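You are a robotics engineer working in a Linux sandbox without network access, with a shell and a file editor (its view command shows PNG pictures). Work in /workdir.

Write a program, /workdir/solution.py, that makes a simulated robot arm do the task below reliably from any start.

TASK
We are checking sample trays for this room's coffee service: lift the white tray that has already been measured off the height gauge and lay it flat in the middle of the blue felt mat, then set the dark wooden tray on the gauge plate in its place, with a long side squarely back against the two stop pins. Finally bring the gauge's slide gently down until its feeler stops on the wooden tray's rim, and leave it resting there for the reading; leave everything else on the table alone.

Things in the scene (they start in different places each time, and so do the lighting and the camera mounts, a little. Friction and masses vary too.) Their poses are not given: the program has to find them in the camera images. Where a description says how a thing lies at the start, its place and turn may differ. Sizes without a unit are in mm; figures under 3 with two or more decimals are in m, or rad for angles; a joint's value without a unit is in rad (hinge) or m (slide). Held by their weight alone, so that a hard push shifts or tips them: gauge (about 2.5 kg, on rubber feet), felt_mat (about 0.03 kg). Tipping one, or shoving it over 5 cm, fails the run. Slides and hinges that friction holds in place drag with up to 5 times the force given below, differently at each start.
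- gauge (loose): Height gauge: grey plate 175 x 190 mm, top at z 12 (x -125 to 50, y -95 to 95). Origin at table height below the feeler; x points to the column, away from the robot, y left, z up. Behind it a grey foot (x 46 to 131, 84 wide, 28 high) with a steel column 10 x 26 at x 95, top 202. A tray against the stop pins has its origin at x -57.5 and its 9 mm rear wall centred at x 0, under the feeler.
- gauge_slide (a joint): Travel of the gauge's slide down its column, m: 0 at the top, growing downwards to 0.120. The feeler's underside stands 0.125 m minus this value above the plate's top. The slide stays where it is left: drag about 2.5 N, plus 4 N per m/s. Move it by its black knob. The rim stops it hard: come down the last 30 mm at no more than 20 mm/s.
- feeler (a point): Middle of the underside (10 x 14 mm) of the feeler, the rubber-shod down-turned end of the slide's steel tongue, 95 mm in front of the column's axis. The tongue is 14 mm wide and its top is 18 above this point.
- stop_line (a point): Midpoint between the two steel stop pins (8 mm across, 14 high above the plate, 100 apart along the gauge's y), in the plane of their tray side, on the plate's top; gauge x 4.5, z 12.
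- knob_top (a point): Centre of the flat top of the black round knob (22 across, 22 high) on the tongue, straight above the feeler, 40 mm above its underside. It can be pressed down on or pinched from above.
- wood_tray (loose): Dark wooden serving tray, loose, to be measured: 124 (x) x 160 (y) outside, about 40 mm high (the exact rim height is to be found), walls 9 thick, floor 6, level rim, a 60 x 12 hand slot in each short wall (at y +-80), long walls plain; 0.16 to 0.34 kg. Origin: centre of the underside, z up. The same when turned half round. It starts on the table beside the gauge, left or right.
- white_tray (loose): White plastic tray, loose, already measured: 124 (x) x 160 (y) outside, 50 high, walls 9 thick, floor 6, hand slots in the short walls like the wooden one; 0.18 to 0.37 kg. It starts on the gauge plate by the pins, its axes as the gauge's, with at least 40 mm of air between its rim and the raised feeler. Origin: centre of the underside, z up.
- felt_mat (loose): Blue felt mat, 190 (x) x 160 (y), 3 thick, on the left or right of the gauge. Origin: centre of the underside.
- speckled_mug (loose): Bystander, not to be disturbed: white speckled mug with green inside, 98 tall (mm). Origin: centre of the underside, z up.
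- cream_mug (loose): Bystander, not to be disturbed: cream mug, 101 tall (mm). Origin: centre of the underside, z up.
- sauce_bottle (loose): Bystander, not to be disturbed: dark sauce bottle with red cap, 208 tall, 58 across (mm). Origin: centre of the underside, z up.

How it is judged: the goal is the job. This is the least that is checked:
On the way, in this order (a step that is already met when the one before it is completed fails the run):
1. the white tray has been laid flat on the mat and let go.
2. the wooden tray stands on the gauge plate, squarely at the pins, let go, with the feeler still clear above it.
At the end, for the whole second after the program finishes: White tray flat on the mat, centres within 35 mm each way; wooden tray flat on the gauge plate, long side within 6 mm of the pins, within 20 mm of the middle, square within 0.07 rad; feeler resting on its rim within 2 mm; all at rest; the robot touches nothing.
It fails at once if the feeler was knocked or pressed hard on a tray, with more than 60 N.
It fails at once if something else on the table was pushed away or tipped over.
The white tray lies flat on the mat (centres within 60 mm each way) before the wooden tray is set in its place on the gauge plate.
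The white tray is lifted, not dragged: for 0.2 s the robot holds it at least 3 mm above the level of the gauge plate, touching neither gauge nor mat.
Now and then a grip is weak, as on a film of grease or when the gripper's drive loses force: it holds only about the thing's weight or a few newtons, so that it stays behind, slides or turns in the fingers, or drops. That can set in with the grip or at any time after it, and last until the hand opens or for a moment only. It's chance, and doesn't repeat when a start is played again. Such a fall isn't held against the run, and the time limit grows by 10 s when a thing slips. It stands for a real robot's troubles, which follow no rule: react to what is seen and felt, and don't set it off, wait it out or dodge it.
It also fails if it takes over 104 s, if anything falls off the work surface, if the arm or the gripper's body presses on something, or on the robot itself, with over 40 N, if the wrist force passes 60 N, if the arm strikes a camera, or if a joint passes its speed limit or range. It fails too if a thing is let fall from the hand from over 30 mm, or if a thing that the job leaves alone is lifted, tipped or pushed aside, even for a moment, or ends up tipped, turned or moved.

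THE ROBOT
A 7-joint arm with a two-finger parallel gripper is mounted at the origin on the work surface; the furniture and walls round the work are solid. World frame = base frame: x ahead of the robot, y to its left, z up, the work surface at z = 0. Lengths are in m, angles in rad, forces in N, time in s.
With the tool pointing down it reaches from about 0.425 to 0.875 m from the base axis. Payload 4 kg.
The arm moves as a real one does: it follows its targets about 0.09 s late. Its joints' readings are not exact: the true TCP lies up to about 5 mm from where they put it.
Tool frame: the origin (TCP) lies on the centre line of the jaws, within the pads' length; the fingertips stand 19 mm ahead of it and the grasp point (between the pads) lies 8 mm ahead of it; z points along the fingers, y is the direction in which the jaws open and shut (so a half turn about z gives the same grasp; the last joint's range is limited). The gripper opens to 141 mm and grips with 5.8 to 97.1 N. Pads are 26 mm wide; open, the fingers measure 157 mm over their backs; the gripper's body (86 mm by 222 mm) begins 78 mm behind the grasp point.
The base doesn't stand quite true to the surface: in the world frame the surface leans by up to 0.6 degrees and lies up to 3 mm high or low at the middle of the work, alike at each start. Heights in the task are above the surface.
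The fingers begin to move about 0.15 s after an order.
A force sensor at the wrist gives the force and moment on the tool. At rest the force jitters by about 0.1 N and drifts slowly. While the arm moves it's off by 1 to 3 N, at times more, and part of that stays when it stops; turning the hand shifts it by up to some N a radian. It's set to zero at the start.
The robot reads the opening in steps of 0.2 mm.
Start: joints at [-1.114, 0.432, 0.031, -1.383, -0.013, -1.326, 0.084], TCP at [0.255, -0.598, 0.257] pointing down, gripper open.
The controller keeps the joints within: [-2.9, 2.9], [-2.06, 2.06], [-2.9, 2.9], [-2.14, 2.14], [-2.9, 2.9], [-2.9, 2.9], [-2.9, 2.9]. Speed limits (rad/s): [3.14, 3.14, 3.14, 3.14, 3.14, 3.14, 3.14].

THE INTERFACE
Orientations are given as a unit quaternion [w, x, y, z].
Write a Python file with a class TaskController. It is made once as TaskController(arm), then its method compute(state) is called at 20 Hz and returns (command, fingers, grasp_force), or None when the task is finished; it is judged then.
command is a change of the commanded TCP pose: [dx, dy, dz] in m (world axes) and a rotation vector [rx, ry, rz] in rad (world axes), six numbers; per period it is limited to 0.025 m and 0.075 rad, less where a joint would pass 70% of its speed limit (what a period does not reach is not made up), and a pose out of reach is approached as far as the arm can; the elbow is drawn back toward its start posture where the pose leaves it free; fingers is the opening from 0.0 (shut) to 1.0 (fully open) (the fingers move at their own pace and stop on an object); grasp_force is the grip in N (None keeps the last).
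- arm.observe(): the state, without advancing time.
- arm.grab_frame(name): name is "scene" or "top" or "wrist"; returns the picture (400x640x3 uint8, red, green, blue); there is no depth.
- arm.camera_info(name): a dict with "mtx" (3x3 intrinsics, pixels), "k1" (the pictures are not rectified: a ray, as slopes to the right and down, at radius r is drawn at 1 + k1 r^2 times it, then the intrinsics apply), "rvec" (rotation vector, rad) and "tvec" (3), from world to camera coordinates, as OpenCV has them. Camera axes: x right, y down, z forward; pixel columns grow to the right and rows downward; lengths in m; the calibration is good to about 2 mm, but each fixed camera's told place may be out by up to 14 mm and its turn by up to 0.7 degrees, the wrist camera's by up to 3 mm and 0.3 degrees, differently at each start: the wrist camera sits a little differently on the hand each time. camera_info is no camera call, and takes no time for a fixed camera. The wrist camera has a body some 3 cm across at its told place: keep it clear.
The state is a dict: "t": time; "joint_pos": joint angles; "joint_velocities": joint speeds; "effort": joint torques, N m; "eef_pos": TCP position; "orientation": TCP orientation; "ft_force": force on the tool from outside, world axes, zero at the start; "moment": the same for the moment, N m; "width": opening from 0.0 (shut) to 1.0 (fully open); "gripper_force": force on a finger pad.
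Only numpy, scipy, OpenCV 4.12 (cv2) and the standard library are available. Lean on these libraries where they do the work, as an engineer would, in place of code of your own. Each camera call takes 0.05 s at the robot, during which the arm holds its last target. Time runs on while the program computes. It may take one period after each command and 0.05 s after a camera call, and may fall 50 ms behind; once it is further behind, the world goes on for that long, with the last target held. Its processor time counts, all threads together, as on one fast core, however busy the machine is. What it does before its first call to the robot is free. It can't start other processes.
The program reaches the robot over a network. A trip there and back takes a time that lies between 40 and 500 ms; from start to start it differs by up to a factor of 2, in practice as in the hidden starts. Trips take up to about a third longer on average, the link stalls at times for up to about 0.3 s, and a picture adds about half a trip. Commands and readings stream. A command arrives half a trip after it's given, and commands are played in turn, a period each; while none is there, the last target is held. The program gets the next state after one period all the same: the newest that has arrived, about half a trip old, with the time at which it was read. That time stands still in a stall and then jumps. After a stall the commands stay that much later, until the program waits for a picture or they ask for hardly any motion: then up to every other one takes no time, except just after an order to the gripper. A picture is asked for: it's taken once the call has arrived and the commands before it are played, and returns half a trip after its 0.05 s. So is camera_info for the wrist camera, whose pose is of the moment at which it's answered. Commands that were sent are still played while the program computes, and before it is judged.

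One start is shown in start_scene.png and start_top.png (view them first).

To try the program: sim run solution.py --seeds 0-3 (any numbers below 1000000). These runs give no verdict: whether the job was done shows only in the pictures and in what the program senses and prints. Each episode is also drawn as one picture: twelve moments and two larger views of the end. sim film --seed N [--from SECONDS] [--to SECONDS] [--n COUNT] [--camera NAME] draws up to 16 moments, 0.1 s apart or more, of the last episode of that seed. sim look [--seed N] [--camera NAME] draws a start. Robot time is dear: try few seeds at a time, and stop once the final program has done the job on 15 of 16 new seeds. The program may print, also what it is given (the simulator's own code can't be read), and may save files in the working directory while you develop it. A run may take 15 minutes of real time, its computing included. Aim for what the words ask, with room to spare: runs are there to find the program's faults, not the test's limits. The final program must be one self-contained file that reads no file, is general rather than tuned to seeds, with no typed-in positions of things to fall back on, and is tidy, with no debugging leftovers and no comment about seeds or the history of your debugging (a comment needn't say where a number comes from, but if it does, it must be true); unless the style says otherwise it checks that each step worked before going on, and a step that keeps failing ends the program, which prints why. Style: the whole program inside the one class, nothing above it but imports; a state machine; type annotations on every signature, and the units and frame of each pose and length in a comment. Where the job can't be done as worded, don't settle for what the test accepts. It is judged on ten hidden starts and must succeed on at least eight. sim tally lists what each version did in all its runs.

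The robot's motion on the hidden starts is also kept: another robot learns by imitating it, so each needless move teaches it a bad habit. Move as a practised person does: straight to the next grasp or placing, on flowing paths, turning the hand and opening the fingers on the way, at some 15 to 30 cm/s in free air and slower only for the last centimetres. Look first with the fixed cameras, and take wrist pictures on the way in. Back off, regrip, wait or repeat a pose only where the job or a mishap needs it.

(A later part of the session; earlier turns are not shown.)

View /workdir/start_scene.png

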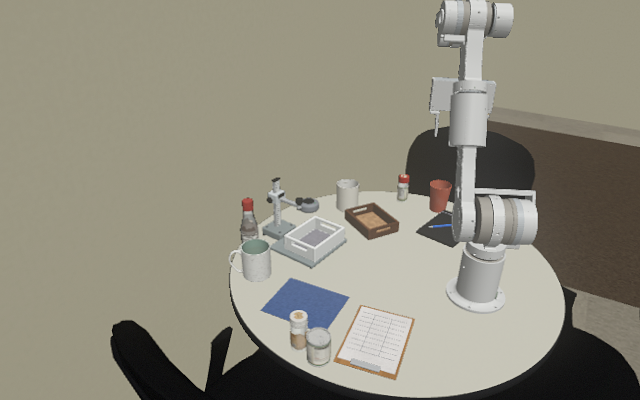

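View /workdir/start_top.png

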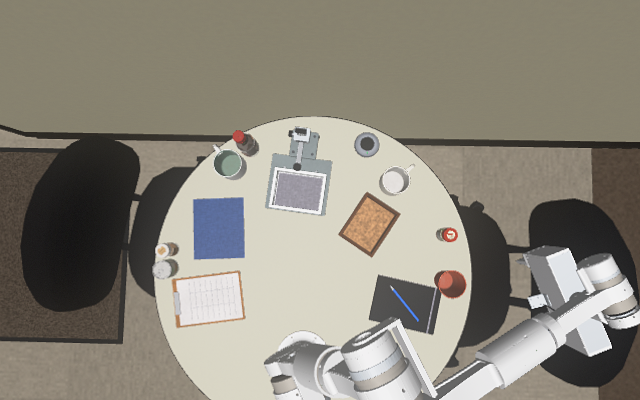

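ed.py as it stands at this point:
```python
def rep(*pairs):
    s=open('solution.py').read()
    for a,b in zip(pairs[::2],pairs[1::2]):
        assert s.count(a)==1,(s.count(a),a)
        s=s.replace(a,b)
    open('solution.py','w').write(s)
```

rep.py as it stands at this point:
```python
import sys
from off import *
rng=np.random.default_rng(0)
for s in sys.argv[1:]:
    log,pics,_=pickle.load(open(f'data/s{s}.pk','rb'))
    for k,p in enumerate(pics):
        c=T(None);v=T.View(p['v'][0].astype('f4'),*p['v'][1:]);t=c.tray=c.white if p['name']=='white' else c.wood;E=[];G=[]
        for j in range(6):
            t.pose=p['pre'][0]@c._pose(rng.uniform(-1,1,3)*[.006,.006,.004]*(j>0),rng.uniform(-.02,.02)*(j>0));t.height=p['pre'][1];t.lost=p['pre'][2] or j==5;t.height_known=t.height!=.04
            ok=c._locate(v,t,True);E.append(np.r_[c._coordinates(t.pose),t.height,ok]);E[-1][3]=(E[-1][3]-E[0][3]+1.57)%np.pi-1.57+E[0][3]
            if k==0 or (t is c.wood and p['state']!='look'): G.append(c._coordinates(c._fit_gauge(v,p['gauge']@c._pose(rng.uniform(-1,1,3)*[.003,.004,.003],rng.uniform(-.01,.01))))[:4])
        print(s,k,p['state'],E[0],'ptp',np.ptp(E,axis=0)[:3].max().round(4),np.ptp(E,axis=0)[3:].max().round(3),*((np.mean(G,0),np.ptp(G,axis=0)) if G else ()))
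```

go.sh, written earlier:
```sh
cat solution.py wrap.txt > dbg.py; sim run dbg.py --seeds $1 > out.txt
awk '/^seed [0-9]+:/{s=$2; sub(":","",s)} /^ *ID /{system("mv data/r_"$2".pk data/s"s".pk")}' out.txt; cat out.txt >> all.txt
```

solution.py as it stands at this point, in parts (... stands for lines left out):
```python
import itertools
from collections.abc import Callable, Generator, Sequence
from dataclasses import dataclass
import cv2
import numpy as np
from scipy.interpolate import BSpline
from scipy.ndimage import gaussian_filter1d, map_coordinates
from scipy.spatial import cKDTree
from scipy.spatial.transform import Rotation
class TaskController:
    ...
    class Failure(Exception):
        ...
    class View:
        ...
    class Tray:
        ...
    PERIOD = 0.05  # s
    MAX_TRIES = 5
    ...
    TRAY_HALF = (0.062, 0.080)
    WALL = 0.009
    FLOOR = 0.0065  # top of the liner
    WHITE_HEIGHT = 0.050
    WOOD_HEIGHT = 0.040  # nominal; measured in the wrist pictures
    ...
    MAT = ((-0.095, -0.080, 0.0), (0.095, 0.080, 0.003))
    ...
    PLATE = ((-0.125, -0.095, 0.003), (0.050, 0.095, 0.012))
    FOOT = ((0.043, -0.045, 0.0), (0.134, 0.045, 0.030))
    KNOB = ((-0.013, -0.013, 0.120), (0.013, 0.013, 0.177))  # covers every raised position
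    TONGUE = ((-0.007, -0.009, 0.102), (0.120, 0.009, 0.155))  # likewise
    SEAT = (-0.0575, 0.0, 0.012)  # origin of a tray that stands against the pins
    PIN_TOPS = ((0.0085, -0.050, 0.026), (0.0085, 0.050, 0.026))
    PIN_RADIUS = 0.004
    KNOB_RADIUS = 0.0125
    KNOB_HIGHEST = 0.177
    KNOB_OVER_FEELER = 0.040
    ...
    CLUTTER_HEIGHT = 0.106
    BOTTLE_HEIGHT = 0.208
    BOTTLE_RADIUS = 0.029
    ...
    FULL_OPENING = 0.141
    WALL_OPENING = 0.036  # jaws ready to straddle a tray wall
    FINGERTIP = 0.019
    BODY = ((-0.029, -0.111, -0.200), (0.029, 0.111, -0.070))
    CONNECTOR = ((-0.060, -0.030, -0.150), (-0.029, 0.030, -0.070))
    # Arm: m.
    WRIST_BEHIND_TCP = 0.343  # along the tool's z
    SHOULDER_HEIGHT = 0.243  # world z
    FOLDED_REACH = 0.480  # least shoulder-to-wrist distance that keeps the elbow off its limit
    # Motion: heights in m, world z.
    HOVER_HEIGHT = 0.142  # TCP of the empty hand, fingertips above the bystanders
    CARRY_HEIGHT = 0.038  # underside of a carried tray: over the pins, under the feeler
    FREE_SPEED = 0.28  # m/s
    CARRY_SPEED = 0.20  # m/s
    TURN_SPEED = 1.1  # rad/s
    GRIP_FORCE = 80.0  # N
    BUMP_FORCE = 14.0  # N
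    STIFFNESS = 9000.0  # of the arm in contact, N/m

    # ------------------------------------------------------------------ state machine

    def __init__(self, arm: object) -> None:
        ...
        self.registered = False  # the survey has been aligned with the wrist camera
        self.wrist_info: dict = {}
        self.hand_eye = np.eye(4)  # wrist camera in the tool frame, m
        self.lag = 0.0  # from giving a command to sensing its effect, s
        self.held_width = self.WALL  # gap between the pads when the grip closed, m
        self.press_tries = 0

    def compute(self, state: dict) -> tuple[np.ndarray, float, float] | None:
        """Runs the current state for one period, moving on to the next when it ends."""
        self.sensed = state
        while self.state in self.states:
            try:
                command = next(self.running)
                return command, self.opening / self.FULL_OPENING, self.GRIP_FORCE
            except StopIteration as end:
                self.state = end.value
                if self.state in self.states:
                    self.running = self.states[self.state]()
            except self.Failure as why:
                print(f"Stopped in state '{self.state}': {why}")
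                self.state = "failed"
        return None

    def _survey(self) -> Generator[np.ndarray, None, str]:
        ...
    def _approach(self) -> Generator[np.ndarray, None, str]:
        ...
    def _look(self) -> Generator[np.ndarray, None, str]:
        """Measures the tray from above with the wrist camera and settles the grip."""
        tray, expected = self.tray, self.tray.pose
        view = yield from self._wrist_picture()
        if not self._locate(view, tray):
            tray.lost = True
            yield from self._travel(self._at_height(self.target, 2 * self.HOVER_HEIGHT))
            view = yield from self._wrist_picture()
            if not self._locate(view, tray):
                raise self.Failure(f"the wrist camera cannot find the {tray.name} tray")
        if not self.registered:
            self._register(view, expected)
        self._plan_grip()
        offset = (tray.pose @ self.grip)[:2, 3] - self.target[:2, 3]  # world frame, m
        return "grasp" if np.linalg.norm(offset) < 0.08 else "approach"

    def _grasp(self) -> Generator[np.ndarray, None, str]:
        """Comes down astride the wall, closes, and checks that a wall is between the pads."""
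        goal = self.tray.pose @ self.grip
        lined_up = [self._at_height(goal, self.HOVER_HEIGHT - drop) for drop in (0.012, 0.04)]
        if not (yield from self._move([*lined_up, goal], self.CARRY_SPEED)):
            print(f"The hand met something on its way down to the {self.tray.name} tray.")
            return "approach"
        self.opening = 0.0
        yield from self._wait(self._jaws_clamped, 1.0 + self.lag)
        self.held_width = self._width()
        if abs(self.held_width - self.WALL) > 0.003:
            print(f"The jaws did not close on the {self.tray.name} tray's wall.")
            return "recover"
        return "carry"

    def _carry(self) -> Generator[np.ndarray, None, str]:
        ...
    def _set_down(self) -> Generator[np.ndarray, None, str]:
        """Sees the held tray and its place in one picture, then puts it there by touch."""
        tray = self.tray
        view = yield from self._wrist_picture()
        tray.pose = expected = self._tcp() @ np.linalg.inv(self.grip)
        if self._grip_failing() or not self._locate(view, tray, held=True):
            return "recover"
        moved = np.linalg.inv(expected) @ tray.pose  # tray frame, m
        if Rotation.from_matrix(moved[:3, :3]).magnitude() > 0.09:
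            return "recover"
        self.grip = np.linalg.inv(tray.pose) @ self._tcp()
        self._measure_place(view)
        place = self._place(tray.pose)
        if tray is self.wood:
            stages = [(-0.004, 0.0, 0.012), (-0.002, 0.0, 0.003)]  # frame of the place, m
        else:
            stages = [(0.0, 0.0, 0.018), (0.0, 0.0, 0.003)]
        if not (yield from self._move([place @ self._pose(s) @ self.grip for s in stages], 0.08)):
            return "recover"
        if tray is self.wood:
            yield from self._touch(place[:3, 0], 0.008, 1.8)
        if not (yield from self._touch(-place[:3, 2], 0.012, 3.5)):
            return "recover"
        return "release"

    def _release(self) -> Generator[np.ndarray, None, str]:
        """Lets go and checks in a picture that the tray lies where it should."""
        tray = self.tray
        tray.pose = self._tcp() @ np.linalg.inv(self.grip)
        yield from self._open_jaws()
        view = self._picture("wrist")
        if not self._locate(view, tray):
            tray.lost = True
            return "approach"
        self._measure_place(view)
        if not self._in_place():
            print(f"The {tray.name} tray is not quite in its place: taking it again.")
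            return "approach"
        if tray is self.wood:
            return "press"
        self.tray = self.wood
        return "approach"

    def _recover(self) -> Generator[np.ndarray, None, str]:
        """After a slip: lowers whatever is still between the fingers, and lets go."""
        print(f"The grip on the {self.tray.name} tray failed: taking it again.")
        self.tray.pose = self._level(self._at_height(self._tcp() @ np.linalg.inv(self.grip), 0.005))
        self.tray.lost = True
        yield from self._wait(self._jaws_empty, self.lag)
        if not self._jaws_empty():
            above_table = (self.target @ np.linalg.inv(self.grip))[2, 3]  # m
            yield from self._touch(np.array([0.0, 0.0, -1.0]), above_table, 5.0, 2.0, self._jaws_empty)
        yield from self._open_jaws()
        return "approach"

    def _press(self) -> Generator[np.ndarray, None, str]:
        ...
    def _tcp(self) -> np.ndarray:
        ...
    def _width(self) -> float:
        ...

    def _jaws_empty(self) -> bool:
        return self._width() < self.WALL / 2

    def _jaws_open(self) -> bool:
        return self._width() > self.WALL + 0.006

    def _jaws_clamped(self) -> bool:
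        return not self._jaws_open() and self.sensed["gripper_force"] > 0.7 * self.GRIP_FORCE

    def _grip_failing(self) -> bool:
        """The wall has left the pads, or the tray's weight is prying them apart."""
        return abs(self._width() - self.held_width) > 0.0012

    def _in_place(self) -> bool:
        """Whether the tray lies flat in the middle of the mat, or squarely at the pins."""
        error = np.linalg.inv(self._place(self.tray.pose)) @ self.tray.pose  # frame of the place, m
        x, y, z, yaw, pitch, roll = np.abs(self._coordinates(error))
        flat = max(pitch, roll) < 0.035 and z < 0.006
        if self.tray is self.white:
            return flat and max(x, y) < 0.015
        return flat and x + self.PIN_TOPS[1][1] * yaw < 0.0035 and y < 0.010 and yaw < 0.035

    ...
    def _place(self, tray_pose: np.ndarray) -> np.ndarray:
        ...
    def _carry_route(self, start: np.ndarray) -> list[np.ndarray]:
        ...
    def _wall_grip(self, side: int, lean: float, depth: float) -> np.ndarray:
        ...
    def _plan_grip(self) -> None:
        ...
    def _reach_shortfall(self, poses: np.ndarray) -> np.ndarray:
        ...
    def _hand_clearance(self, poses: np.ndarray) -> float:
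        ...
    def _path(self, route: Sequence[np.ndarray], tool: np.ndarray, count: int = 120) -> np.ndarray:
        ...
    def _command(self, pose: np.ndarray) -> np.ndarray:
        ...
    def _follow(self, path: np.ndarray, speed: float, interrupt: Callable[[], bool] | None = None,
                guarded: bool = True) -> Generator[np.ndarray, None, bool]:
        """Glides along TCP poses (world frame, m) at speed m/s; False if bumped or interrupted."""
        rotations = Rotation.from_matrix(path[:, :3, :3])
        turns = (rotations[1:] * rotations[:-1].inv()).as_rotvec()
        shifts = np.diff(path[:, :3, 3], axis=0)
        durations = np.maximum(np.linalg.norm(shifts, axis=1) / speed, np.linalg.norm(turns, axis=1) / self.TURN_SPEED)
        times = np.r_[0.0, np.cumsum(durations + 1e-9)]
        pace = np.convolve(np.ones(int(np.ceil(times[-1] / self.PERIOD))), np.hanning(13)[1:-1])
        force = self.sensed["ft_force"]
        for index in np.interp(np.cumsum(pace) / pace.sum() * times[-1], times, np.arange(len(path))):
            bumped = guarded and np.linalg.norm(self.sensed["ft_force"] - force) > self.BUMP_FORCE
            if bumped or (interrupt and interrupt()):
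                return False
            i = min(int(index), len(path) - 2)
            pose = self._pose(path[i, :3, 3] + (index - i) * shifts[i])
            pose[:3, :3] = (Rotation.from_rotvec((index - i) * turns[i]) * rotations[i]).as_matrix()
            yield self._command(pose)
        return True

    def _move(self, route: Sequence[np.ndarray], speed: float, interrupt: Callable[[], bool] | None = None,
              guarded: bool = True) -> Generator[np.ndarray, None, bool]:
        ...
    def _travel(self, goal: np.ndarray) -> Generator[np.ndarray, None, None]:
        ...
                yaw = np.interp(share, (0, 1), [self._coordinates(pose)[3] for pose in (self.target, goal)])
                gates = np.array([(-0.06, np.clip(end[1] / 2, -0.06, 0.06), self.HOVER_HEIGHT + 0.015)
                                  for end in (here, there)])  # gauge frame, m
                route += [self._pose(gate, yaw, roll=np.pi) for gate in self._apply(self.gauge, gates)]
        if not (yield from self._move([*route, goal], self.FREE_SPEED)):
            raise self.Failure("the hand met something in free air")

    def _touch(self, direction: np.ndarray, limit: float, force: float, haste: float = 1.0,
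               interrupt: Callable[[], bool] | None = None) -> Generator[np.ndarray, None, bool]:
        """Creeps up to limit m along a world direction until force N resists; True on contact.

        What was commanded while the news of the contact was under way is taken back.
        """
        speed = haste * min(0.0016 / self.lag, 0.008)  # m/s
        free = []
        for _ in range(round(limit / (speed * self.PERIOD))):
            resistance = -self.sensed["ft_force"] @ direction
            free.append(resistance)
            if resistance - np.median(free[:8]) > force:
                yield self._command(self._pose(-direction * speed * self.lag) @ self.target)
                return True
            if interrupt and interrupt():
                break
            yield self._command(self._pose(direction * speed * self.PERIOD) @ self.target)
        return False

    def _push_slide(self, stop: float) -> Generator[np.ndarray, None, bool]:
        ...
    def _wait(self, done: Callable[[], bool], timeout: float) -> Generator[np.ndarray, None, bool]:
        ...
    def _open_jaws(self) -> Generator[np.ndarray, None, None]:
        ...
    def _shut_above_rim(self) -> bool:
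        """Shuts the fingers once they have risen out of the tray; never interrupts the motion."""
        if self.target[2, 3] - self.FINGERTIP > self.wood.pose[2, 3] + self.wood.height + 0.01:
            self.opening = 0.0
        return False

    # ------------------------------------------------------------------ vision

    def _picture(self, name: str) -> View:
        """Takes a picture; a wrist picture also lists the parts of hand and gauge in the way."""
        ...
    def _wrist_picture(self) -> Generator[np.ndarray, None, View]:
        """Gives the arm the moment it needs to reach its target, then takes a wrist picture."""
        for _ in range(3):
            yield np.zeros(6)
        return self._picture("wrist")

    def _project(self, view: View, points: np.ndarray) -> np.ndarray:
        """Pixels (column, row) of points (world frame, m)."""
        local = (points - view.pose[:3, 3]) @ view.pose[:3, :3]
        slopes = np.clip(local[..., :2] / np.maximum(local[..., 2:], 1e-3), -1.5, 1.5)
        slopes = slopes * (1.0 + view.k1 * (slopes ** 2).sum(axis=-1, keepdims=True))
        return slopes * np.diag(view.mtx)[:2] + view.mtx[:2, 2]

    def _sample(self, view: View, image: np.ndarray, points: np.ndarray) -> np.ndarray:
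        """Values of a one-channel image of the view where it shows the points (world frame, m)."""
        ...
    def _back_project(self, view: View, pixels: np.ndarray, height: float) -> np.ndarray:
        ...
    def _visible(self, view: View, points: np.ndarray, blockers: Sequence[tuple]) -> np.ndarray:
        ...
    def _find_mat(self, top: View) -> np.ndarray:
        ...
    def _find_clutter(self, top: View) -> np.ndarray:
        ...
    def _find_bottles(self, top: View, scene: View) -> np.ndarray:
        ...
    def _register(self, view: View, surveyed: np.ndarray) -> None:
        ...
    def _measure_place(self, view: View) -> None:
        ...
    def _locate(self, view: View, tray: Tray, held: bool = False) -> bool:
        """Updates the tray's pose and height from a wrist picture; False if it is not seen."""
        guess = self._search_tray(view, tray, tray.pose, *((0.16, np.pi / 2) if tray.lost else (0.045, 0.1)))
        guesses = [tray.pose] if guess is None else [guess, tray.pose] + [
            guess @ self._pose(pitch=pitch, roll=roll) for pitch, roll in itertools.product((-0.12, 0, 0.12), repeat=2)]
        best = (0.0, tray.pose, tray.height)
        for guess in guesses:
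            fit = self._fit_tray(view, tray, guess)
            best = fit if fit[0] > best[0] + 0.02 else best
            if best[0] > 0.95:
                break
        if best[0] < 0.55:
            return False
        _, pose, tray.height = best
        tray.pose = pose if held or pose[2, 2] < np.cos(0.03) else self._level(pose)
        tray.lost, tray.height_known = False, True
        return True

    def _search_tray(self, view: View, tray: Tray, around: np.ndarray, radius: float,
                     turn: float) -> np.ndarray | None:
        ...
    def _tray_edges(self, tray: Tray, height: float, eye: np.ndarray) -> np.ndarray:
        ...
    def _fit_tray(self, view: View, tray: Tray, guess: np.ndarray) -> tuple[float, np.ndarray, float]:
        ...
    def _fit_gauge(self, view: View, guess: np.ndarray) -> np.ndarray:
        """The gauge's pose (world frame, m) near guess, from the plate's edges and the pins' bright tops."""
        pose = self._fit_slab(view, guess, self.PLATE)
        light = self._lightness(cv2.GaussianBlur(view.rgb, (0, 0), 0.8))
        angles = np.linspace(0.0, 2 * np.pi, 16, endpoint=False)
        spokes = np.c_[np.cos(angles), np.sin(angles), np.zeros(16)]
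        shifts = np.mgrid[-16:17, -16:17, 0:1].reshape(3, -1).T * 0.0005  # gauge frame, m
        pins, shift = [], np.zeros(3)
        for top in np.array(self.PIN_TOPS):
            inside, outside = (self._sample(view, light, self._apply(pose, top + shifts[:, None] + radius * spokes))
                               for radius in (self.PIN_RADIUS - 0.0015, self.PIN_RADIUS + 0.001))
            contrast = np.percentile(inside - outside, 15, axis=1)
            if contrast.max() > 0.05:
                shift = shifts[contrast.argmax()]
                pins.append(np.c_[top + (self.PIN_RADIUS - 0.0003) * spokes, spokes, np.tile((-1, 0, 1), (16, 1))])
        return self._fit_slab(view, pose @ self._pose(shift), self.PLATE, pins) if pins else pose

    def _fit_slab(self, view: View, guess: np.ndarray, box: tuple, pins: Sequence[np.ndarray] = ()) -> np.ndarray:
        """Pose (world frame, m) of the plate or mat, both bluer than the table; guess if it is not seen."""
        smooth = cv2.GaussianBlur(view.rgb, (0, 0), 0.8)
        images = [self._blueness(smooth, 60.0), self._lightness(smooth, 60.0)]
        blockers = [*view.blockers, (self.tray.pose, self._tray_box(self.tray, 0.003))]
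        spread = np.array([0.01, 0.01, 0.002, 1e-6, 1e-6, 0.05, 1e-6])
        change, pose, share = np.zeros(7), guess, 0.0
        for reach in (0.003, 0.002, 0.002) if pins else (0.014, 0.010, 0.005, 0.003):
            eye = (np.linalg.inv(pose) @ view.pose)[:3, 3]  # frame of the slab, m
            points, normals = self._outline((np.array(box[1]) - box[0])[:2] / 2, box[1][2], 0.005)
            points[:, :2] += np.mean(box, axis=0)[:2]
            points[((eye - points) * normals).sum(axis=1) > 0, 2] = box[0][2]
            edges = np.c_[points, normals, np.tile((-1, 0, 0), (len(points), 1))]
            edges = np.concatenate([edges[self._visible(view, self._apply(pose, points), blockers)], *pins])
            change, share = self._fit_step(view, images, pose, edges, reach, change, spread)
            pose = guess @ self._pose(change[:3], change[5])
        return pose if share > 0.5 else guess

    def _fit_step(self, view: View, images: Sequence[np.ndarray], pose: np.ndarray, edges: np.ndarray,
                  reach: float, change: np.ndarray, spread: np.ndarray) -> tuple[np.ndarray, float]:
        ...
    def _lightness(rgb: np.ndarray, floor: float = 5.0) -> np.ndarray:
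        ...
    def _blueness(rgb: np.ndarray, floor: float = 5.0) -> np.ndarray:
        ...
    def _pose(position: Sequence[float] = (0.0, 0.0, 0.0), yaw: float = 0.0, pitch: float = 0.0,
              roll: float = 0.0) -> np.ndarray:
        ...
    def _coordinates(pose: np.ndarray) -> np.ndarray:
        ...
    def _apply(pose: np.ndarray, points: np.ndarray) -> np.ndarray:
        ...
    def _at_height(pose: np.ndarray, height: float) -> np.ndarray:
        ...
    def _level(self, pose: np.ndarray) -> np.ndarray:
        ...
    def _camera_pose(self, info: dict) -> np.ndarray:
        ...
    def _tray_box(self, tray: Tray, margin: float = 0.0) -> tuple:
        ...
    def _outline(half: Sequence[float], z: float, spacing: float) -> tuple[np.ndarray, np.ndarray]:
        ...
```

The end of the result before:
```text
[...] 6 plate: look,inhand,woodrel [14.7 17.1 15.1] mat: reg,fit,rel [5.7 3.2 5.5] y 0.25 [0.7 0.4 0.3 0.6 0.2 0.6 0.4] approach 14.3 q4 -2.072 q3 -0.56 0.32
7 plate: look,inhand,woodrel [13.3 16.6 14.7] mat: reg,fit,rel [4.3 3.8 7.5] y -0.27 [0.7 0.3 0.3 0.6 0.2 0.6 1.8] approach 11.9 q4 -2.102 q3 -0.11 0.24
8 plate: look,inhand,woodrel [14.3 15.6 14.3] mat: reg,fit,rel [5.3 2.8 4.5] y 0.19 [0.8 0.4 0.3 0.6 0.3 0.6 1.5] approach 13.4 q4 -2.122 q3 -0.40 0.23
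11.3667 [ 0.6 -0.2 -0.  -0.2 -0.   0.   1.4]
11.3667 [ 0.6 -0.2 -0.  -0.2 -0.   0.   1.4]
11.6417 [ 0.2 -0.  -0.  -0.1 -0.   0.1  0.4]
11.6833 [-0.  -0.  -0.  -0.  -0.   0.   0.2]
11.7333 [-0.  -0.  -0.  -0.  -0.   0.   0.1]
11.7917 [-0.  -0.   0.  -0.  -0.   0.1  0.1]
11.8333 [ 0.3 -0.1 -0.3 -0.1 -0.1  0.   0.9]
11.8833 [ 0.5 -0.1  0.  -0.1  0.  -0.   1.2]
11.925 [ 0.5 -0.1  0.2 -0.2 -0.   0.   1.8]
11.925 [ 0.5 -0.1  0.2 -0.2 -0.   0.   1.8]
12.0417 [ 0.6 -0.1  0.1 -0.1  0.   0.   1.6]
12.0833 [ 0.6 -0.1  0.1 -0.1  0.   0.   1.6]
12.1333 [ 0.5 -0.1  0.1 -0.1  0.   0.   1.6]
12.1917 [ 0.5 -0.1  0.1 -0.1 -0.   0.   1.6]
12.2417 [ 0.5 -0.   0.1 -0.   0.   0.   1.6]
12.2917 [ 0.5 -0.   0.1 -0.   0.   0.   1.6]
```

```bash
cd /workdir; python3 - <<'E'
from ed import rep
rep('''        pins, shift = [], np.zeros(3)
        for top in np.array(self.PIN_TOPS):
''','''        pins, shift = [], np.zeros(3)
        nearer_first = 1 if (np.linalg.inv(pose) @ view.pose)[1, 3] < 0 else -1
        for top in np.array(self.PIN_TOPS[::nearer_first]):
''','''            if contrast.max() > 0.05:
                shift = shifts[contrast.argmax()]
                pins.append(np.c_[top + (self.PIN_RADIUS - 0.0003) * spokes, spokes, np.tile((-1, 0, 1), (16, 1))])
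''','''            best = shifts[contrast.argmax()]
            if contrast.max() < 0.05 or (pins and abs(best[0] - shift[0]) > 0.002):
                break  # the tongue may hide the farther pin
            shift = shift if pins else best
            pins.append(np.c_[top + (self.PIN_RADIUS - 0.0003) * spokes, spokes, np.tile((-1, 0, 1), (16, 1))])
''','abs(best[0] - shift[0]) > 0.002','np.linalg.norm(best - shift) > 0.0025',
'''        spread = np.array([0.01, 0.01, 0.002, 1e-6, 1e-6, 0.05, 1e-6])
''','''        rise = 0.002 if box is self.MAT else 1e-6  # m; the plate's level is known from the white tray
        spread = np.array([0.01, 0.01, rise, 1e-6, 1e-6, 0.05, 1e-6])
''',
'''        if tray is self.wood:
            stages = [(-0.004, 0.0, 0.012), (-0.002, 0.0, 0.003)]  # frame of the place, m
        else:
            stages = [(0.0, 0.0, 0.018), (0.0, 0.0, 0.003)]
        if not (yield from self._move([place @ self._pose(s) @ self.grip for s in stages], 0.08)):
            return "recover"
        if tray is self.wood:
            yield from self._touch(place[:3, 0], 0.008, 1.8)
        if not (yield from self._touch(-place[:3, 2], 0.012, 3.5)):
            return "recover"
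        return "release"
''','''        hanging = self.sensed["ft_force"][2]
        gap = 0.002 if tray is self.wood else 0.0  # left to the pins, m
        stages = [(-2 * gap, 0.0, 0.016), (-gap, 0.0, 0.0055)]  # frame of the place, m
        route = [place @ self._pose(stage) @ self.grip for stage in stages]
        if not (yield from self._move(route, 0.08, self._grip_failing)):
            return "recover"
        if tray is self.wood:
            yield from self._touch(place[:3, 0], 0.007, 1.8)
        return "release" if (yield from self._touch(-place[:3, 2], 0.016, 3.5, hanging)) else "recover"
''',
'''force: float, haste: float = 1.0,
               interrupt: Callable[[], bool] | None = None) -> Generator[np.ndarray, None, bool]:
        """Creeps up to limit m along a world direction until force N resists; True on contact.

''','''force: float,
               unloaded: float | None = None) -> Generator[np.ndarray, None, bool]:
        """Creeps with the tray up to limit m along a world direction; True once force N resists.

        The resistance counts from unloaded (N), or else from what is felt on setting off.
''','haste * min(0.0016','min(0.0016',
'''resistance - np.median(free[:8]) > force''','''resistance - (np.median(free[:8]) if unloaded is None else unloaded) > force''',
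'''            if interrupt and interrupt():
                break
''','''            if self._jaws_empty():
                break
''',
'''        if not self._jaws_empty():
            above_table = (self.target @ np.linalg.inv(self.grip))[2, 3]  # m
            yield from self._touch(np.array([0.0, 0.0, -1.0]), above_table, 5.0, 2.0, self._jaws_empty)
''','''        above_table = (self.target @ np.linalg.inv(self.grip))[2, 3]  # m
        if self.sensed["ft_force"][2] < 6.0:
            yield from self._touch(np.array([0.0, 0.0, -1.0]), above_table, 4.0)
''',
'''        yield from self._open_jaws()
        view = self._picture("wrist")
''','''        felt = tray.pose[2, 3]  # level at which it touched down, world z, m
        yield from self._open_jaws()
        view = self._picture("wrist")
''',
'''        if tray is self.wood:
            return "press"
        self.tray = self.wood
        return "approach"
''','''        tray.pose = self._at_height(self._level(tray.pose), felt)
        return self._next_job()

    def _next_job(self) -> str:
        """The state that follows once the tray being moved is in its place."""
        if self.tray is self.wood:
            return "press"
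        self.tray = self.wood
        return "approach"
''',
'''            self._register(view, expected)
''','''            self._register(view, expected)
        if np.linalg.norm((self._place(tray.pose) - tray.pose)[:2, 3]) < 0.02:
            self._measure_place(view)
            if self._in_place():
                return self._next_job()
''',
'''        self.opening = 0.0
        yield from self._wait(self._jaws_clamped, 1.0 + self.lag)
        self.held_width = self._width()
        if abs(self.held_width - self.WALL) > 0.003:
            print(f"The jaws did not close on the {self.tray.name} tray's wall.")
            return "recover"
        return "carry"
''','''        for _ in range(3):
            self.opening = 0.0
            yield from self._wait(self._jaws_closed, 1.5 + self.lag)
            firm = yield from self._wait(self._grip_firm, 0.4)
            self.held_width = self._width()
            if abs(self.held_width - self.WALL) > 0.002:
                break
            if firm:
                return "carry"
            print(f"The grip on the {self.tray.name} tray feels weak: closing again.")
            yield from self._open_jaws()
        return "recover"
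''',
'''    def _jaws_clamped(self) -> bool:
        return not self._jaws_open() and self.sensed''','''    def _jaws_closed(self) -> bool:
        return self._width() < self.WALL + 0.0004

    def _grip_firm(self) -> bool:
        return self.sensed''',
'< 0.035 and z < 0.006','< 0.045 and z < 0.008','FOLDED_REACH = 0.480','FOLDED_REACH = 0.485','TURN_SPEED = 1.1','TURN_SPEED = 1.0',
'''        pace = np.convolve(np.ones(int(np.ceil(times[-1] / self.PERIOD))), np.hanning(13)[1:-1])
''','''        ramp = np.hanning(17 if times[-1] > 0.8 else 13)[1:-1]  # long moves ease more, or the arm sways
        pace = np.convolve(np.ones(int(np.ceil(times[-1] / self.PERIOD))), ramp)
''','if best[0] < 0.55:','if best[0] < 0.7:',
)
E
OPENBLAS_NUM_THREADS=1 python3 rep.py 3 4 5 6 7 8 | sed 's/\[[^]]*\] ptp/ptp/' | awk '$5>0.001 || NF>7'
```

```text
3 0 look ptp 0.0 0.0 [0.4786 0.0696 0.0018 0.0281] [0.0004 0.0002 0.0042 0.0006]
3 4 set_down ptp 0.0 0.001 [0.4782 0.0695 0.0008 0.0249] [0.0006 0.0008 0.0053 0.0014]
3 5 release ptp 0.0003 0.003 [0.4765 0.0719 0.0007 0.0306] [0.0012 0.0007 0.0053 0.003 ]
4 0 look ptp 0.0017 0.026 [ 0.5424 -0.0145 -0.006  -0.1289] [0.0006 0.0005 0.0043 0.0025]
4 4 set_down ptp 0.003 0.03 [ 0.5406 -0.0084 -0.0045 -0.1144] [0.0006 0.0002 0.0036 0.0102]
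4 5 release ptp 0.0003 0.005 [ 0.5408 -0.0086 -0.0049 -0.115 ] [0.0004 0.0006 0.0043 0.0014]
4 7 set_down ptp 0.0001 0.002 [ 0.5402 -0.0113 -0.0061 -0.1199] [0.0004 0.0007 0.0045 0.0014]
4 8 release ptp 0.0002 0.003 [ 0.5407 -0.0092 -0.0061 -0.1149] [0.0002 0.0003 0.0028 0.0009]
5 0 look ptp 0.0001 0.001 [ 0.5596 -0.0564 -0.0049 -0.0694] [0.0005 0.0004 0.0051 0.0024]
5 5 set_down ptp 0.0002 0.002 [ 0.5586 -0.0544 -0.0029 -0.0651] [0.0001 0.0002 0.002  0.0012]
5 6 release ptp 0.0035 0.039 [ 0.5591 -0.0514 -0.0011 -0.0607] [0.0003 0.0005 0.0053 0.0062]
6 0 look ptp 0.0001 0.001 [ 0.5422 -0.0424 -0.0011 -0.036 ] [0.0001 0.0003 0.0038 0.0037]
6 1 set_down ptp 0.0083 1.0
6 4 set_down ptp 0.0001 0.001 [ 0.5403 -0.0418  0.0002 -0.0389] [0.0004 0.0006 0.0053 0.0026]
6 5 release ptp 0.0003 0.003 [ 0.5403 -0.0382  0.0013 -0.0274] [0.0002 0.0003 0.0041 0.0049]
7 0 look ptp 0.0 0.0 [ 0.5033 -0.0687 -0.0024 -0.0803] [0.0002 0.0004 0.0043 0.0023]
7 1 set_down ptp 0.0107 0.008
7 4 set_down ptp 0.0 0.001 [ 0.5087 -0.0661  0.0014 -0.0716] [0.0001 0.0003 0.0042 0.0048]
7 5 release ptp 0.0001 0.0 [ 0.5066 -0.0669  0.0003 -0.0729] [0.0004 0.0003 0.0045 0.0043]
8 0 look ptp 0.0 0.0 [ 0.5102 -0.0131  0.0004  0.0894] [0.0005 0.0001 0.0039 0.0007]
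8 4 set_down ptp 0.0001 0.002 [ 0.5085 -0.0121  0.0001  0.0822] [0.0004 0.0004 0.0034 0.0014]
8 5 release ptp 0.0173 1.566 [ 0.5089 -0.0089 -0.0002  0.0857] [0.0002 0.0002 0.0049 0.0073]
8 7 set_down ptp 0.0177 1.571 [ 0.508  -0.0112 -0.0011  0.0856] [0.0006 0.0007 0.0053 0.003 ]
8 8 release ptp 0.0001 0.001 [ 0.509  -0.0081 -0.002   0.0852] [0.0002 0.0007 0.0059 0.0022]
8 10 set_down ptp 0.0001 0.001 [ 0.5079 -0.0114 -0.0025  0.0864] [0.0003 0.0003 0.0022 0.0004]
8 11 release ptp 0.0002 0.003 [ 0.5087 -0.0093 -0.0027  0.0885] [0.0003 0.0004 0.0054 0.0071]
8 13 set_down ptp 0.0 0.001 [ 0.5082 -0.0103 -0.0023  0.0865] [0.0005 0.0006 0.0041 0.0013]
8 14 release ptp 0.0003 0.003 [ 0.509  -0.0081 -0.0026  0.0847] [0.0001 0.0004 0.0042 0.002 ]
8 16 set_down ptp 0.0001 0.001 [ 0.5079 -0.0106 -0.0028  0.0882] [0.0004 0.0004 0.0031 0.0005]
8 17 release ptp 0.0004 0.004 [ 0.509  -0.008  -0.0024  0.0848] [0.0002 0.0006 0.0053 0.0041]
```

```bash
cd /workdir; python3 - <<'E'
from ed import rep
s=open('solution.py').read()
a=s.index('        guess = self._search_tray(view, tray, tray.pose');b=s.index('        best = (0.0, tray.pose')
rep(s[a:b],'''        radius, turn = (0.16, np.pi / 2) if tray.lost else (0.045, 0.1)  # m, rad
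        spotted = self._search_tray(view, tray, tray.pose, radius, turn)
        guesses = [tray.pose] if spotted is None else [spotted, tray.pose]
        nudges = [self._pose((x, 0.0, z)) for x, z in itertools.product((-0.004, 0.004), repeat=2)]  # tray frame, m
        tilts = [self._pose(pitch=pitch, roll=roll) for pitch, roll in itertools.product((0, -0.12, 0.12), repeat=2)]
        guesses += [guesses[0 if tray.lost else -1] @ nudge for nudge in nudges]
        guesses += [guesses[0] @ tilt for tilt in tilts[1:]]
''','if best[0] > 0.95:','if best[0] > 0.92:')
w=open('wrap.txt').read()
w=w.replace("        if r is None: pickle","""        if r is None:
            P=np.array([l[2] for l in s.log if l[0] not in('press','done')]);F={}
            for l in s.log: F[l[0]]=max(F.get(l[0],0),round(np.linalg.norm(l[1]['ft_force'])))
            print('SUM clear %.4f q4 %.3f'%(s._hand_clearance(P),min(l[1]['joint_pos'][3] for l in s.log)),F)
        if r is None: pickle""")
w=w.replace("    def compute","""    def _touch(s,d,*a):
        p=s.target[:3,3];r=yield from super()._touch(d,*a);print('  touch',d.round(1),r,round((s.target[:3,3]-p)@d,4));return r
    def _push_slide(s,stop):
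        r=yield from super()._push_slide(stop);print('  push',r,round(s.sensed['eef_pos'][2]-stop,4),s.sensed['ft_force']);return r
    def compute""")
open('wrap.txt','w').write(w)
E
cat > brief.sh <<'E'
egrep -v 'printed|ID|drawn|rel \[|loc .* True share \[(1\.|0\.9[0-9]*)\]|gauge \[' out.txt | sed 's/(forces.*limit)//; s/lagerr.*//; s/place moved.*ERR/ERR/'
E
sh go.sh 8-13; sh brief.sh
```

```text
seed 8: ran (36.97 s, 0.37 s of it while the program computed)
  peaks : {'wrist_N': 23.18, 'joint_speed': 0.49}
    4.0 grasp [-0.0263 -0.0755  0.0484] lean 0.25 tray [ 0.4519 -0.0188  0.0139  0.0843  0.      0.    ]
      touch [-0. -0. -1.] True 0.0078
      ERR [-0.0012  0.0009 -0.0027  0.0006  0.      0.    ]
    15.7 grasp [ 0.     -0.0755  0.0397] lean -0.0 tray [ 0.4296 -0.2361  0.0023  1.535   0.      0.    ]
      touch [1.  0.1 0. ] False 0.007
      touch [-0. -0. -1.] True 0.0023
      ERR [ 0.0003 -0.0016 -0.0004  0.0064  0.      0.    ]
      push True -0.0046 [-1.3968 -0.5092 16.5555]
    The feeler rests on the rim, seen to be 40.0 mm high.
    SUM clear 0.0107 q4 -2.085 {'survey': 0, 'approach': 8, 'look': 4, 'grasp': 7, 'carry': 6, 'set_down': 4, 'release': 10, 'press': 23, 'done': 2}
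seed 9: ran (35.25 s, 0.48 s of it while the program computed)
  peaks : {'wrist_N': 15.27, 'joint_speed': 0.2}
    5.3 grasp [-0.0105  0.0755  0.0489] lean 0.12 tray [ 0.4366 -0.0613  0.015   0.095   0.      0.    ]
      loc set_down True share [0.44 1.  ] d [ 0.0019 -0.0002 -0.0007  0.0008 -0.0058  0.0125] 0.05 
      touch [-0. -0. -1.] True 0.004
      ERR [-0.0008  0.0003  0.0014 -0.002   0.      0.    ]
    16.3 grasp [ 0.     -0.0755  0.0398] lean -0.0 tray [ 0.4342 -0.3273  0.0034 -0.6937  0.      0.    ]
      touch [1.  0.1 0. ] False 0.0071
      touch [-0. -0. -1.] True 0.0045
      ERR [-0.0001 -0.0012  0.      0.0044  0.      0.    ]
      push True -0.0021 [-4.8678  0.0168  8.3762]
    The feeler rests on the rim, seen to be 40.8 mm high.
    SUM clear 0.0102 q4 -2.098 {'survey': 0, 'approach': 6, 'look': 7, 'grasp': 4, 'carry': 4, 'set_down': 9, 'release': 16, 'press': 15, 'done': 2}
seed 10: ran (32.54 s, 0.69 s of it while the program computed)
  peaks : {'wrist_N': 19.84, 'joint_speed': 0.23}
      loc look True share [0.91 0.91 0.91 0.91 0.91 0.67 0.91 0.91 0.91 0.91 0.91 0.91 0.92 0.9 ] d [-0.002  -0.0078 -0.002  -0.0219  0.      0.    ] 0.05 
    4.0 grasp [ 0.     -0.0755  0.049 ] lean -0.0 tray [ 0.4744  0.0534  0.01   -0.0933  0.      0.    ]
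      loc set_down True share [0.48 0.99] d [ 0.0018  0.0018  0.0015  0.0026 -0.004  -0.0216] 0.05 
      touch [-0. -0. -1.] True 0.0017
      ERR [-0.0005  0.0015  0.0023  0.0022  0.      0.    ]
    14.1 grasp [-0.0033 -0.0755  0.0396] lean 0.06 tray [ 0.3777  0.2842 -0.0037  0.4544  0.      0.    ]
      touch [ 1.  -0.1  0. ] True 0.0053
      touch [-0. -0. -1.] True 0.0053
      ERR [-0.0005  0.0016 -0.0006  0.0087  0.      0.    ]
      push True 0.0006 [-2.7522 -2.2895 14.1637]
    The feeler rests on the rim, seen to be 40.6 mm high.
    SUM clear 0.0082 q4 -2.090 {'survey': 0, 'approach': 6, 'look': 1, 'grasp': 4, 'carry': 5, 'set_down': 8, 'release': 15, 'press': 20, 'done': 1}
seed 11: ran (35.07 s, 0.47 s of it while the program computed)
  peaks : {'wrist_N': 19.28, 'joint_speed': 0.3}
    4.0 grasp [ 0.     -0.0755  0.049 ] lean -0.0 tray [ 0.4698 -0.0024  0.0113 -0.1477  0.      0.    ]
      loc set_down True share [0.52 0.97] d [ 0.0004 -0.0016 -0.0001  0.0021  0.0035 -0.0403] 0.05 
      touch [-0. -0. -1.] True 0.0005
      ERR [-0.0011  0.0006  0.0031  0.0029  0.0156 -0.0385]
    15.0 grasp [0.     0.0755 0.0442] lean -0.0 tray [ 0.4184  0.2704 -0.0022  0.9586  0.      0.    ]
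      touch [ 1.  -0.1  0. ] True 0.0049
      touch [-0. -0. -1.] True 0.0053
      ERR [ 0.0001  0.004   0.0009 -0.0062  0.      0.    ]
      push True 0.0 [-1.7173  0.5688 12.9806]
    The feeler rests on the rim, seen to be 39.9 mm high.
    SUM clear 0.0106 q4 -2.124 {'survey': 0, 'approach': 5, 'look': 2, 'grasp': 3, 'carry': 5, 'set_down': 8, 'release': 15, 'press': 20, 'done': 1}
seed 12: ran (37.49 s, 0.51 s of it while the program computed)
  peaks : {'wrist_N': 17.61, 'joint_speed': 0.44}
    4.5 grasp [ 0.     -0.0755  0.049 ] lean -0.0 tray [ 0.5344  0.026   0.0128 -0.1079  0.      0.    ]
      loc set_down True share [0.54 1.  ] d [ 0.0021 -0.0004  0.0011 -0.0003 -0.0001 -0.0301] 0.05 
      touch [-0. -0. -1.] True 0.0015
      ERR [-0.0013  0.0014  0.0025 -0.0011  0.      0.    ]
    16.0 grasp [0.     0.0755 0.0423] lean -0.0 tray [ 0.3884  0.2747 -0.0003 -1.1615  0.      0.    ]
      touch [ 1.  -0.1  0. ] False 0.0069
      touch [-0. -0. -1.] True 0.0048
      ERR [ 0.      0.0032  0.0011 -0.0035  0.      0.    ]
      push True -0.0019 [-6.2283 -1.6151 10.9583]
    The feeler rests on the rim, seen to be 40.1 mm high.
    SUM clear 0.0015 q4 -2.092 {'survey': 0, 'approach': 7, 'look': 4, 'grasp': 4, 'carry': 4, 'set_down': 6, 'release': 13, 'press': 18, 'done': 1}
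seed 13: ran (35.87 s, 0.4 s of it while the program computed)
  peaks : {'wrist_N': 20.1, 'joint_speed': 0.31}
    4.0 grasp [ 0.     -0.0755  0.049 ] lean -0.0 tray [ 0.4657  0.0049  0.0127 -0.0839  0.      0.    ]
      loc set_down True share [0.51 1.  ] d [ 0.0023 -0.0026  0.0008  0.0008 -0.0048 -0.0347] 0.05 
      touch [-0. -0. -1.] True 0.0012
      ERR [-0.0008  0.0009  0.0024  0.0009  0.      0.    ]
    15.2 grasp [0.     0.0755 0.0427] lean -0.0 tray [ 0.425   0.286  -0.0007  1.1517  0.      0.    ]
      touch [ 1.  -0.1  0. ] False 0.007
      touch [-0. -0. -1.] True 0.005
      ERR [ 0.0001  0.0025  0.002  -0.0063  0.      0.    ]
      push True -0.0023 [-0.7058 -0.5351 10.7351]
    The feeler rests on the rim, seen to be 40.2 mm high.
    SUM clear 0.0104 q4 -2.126 {'survey': 0, 'approach': 5, 'look': 2, 'grasp': 3, 'carry': 6, 'set_down': 9, 'release': 20, 'press': 17, 'done': 1}
6 run
```

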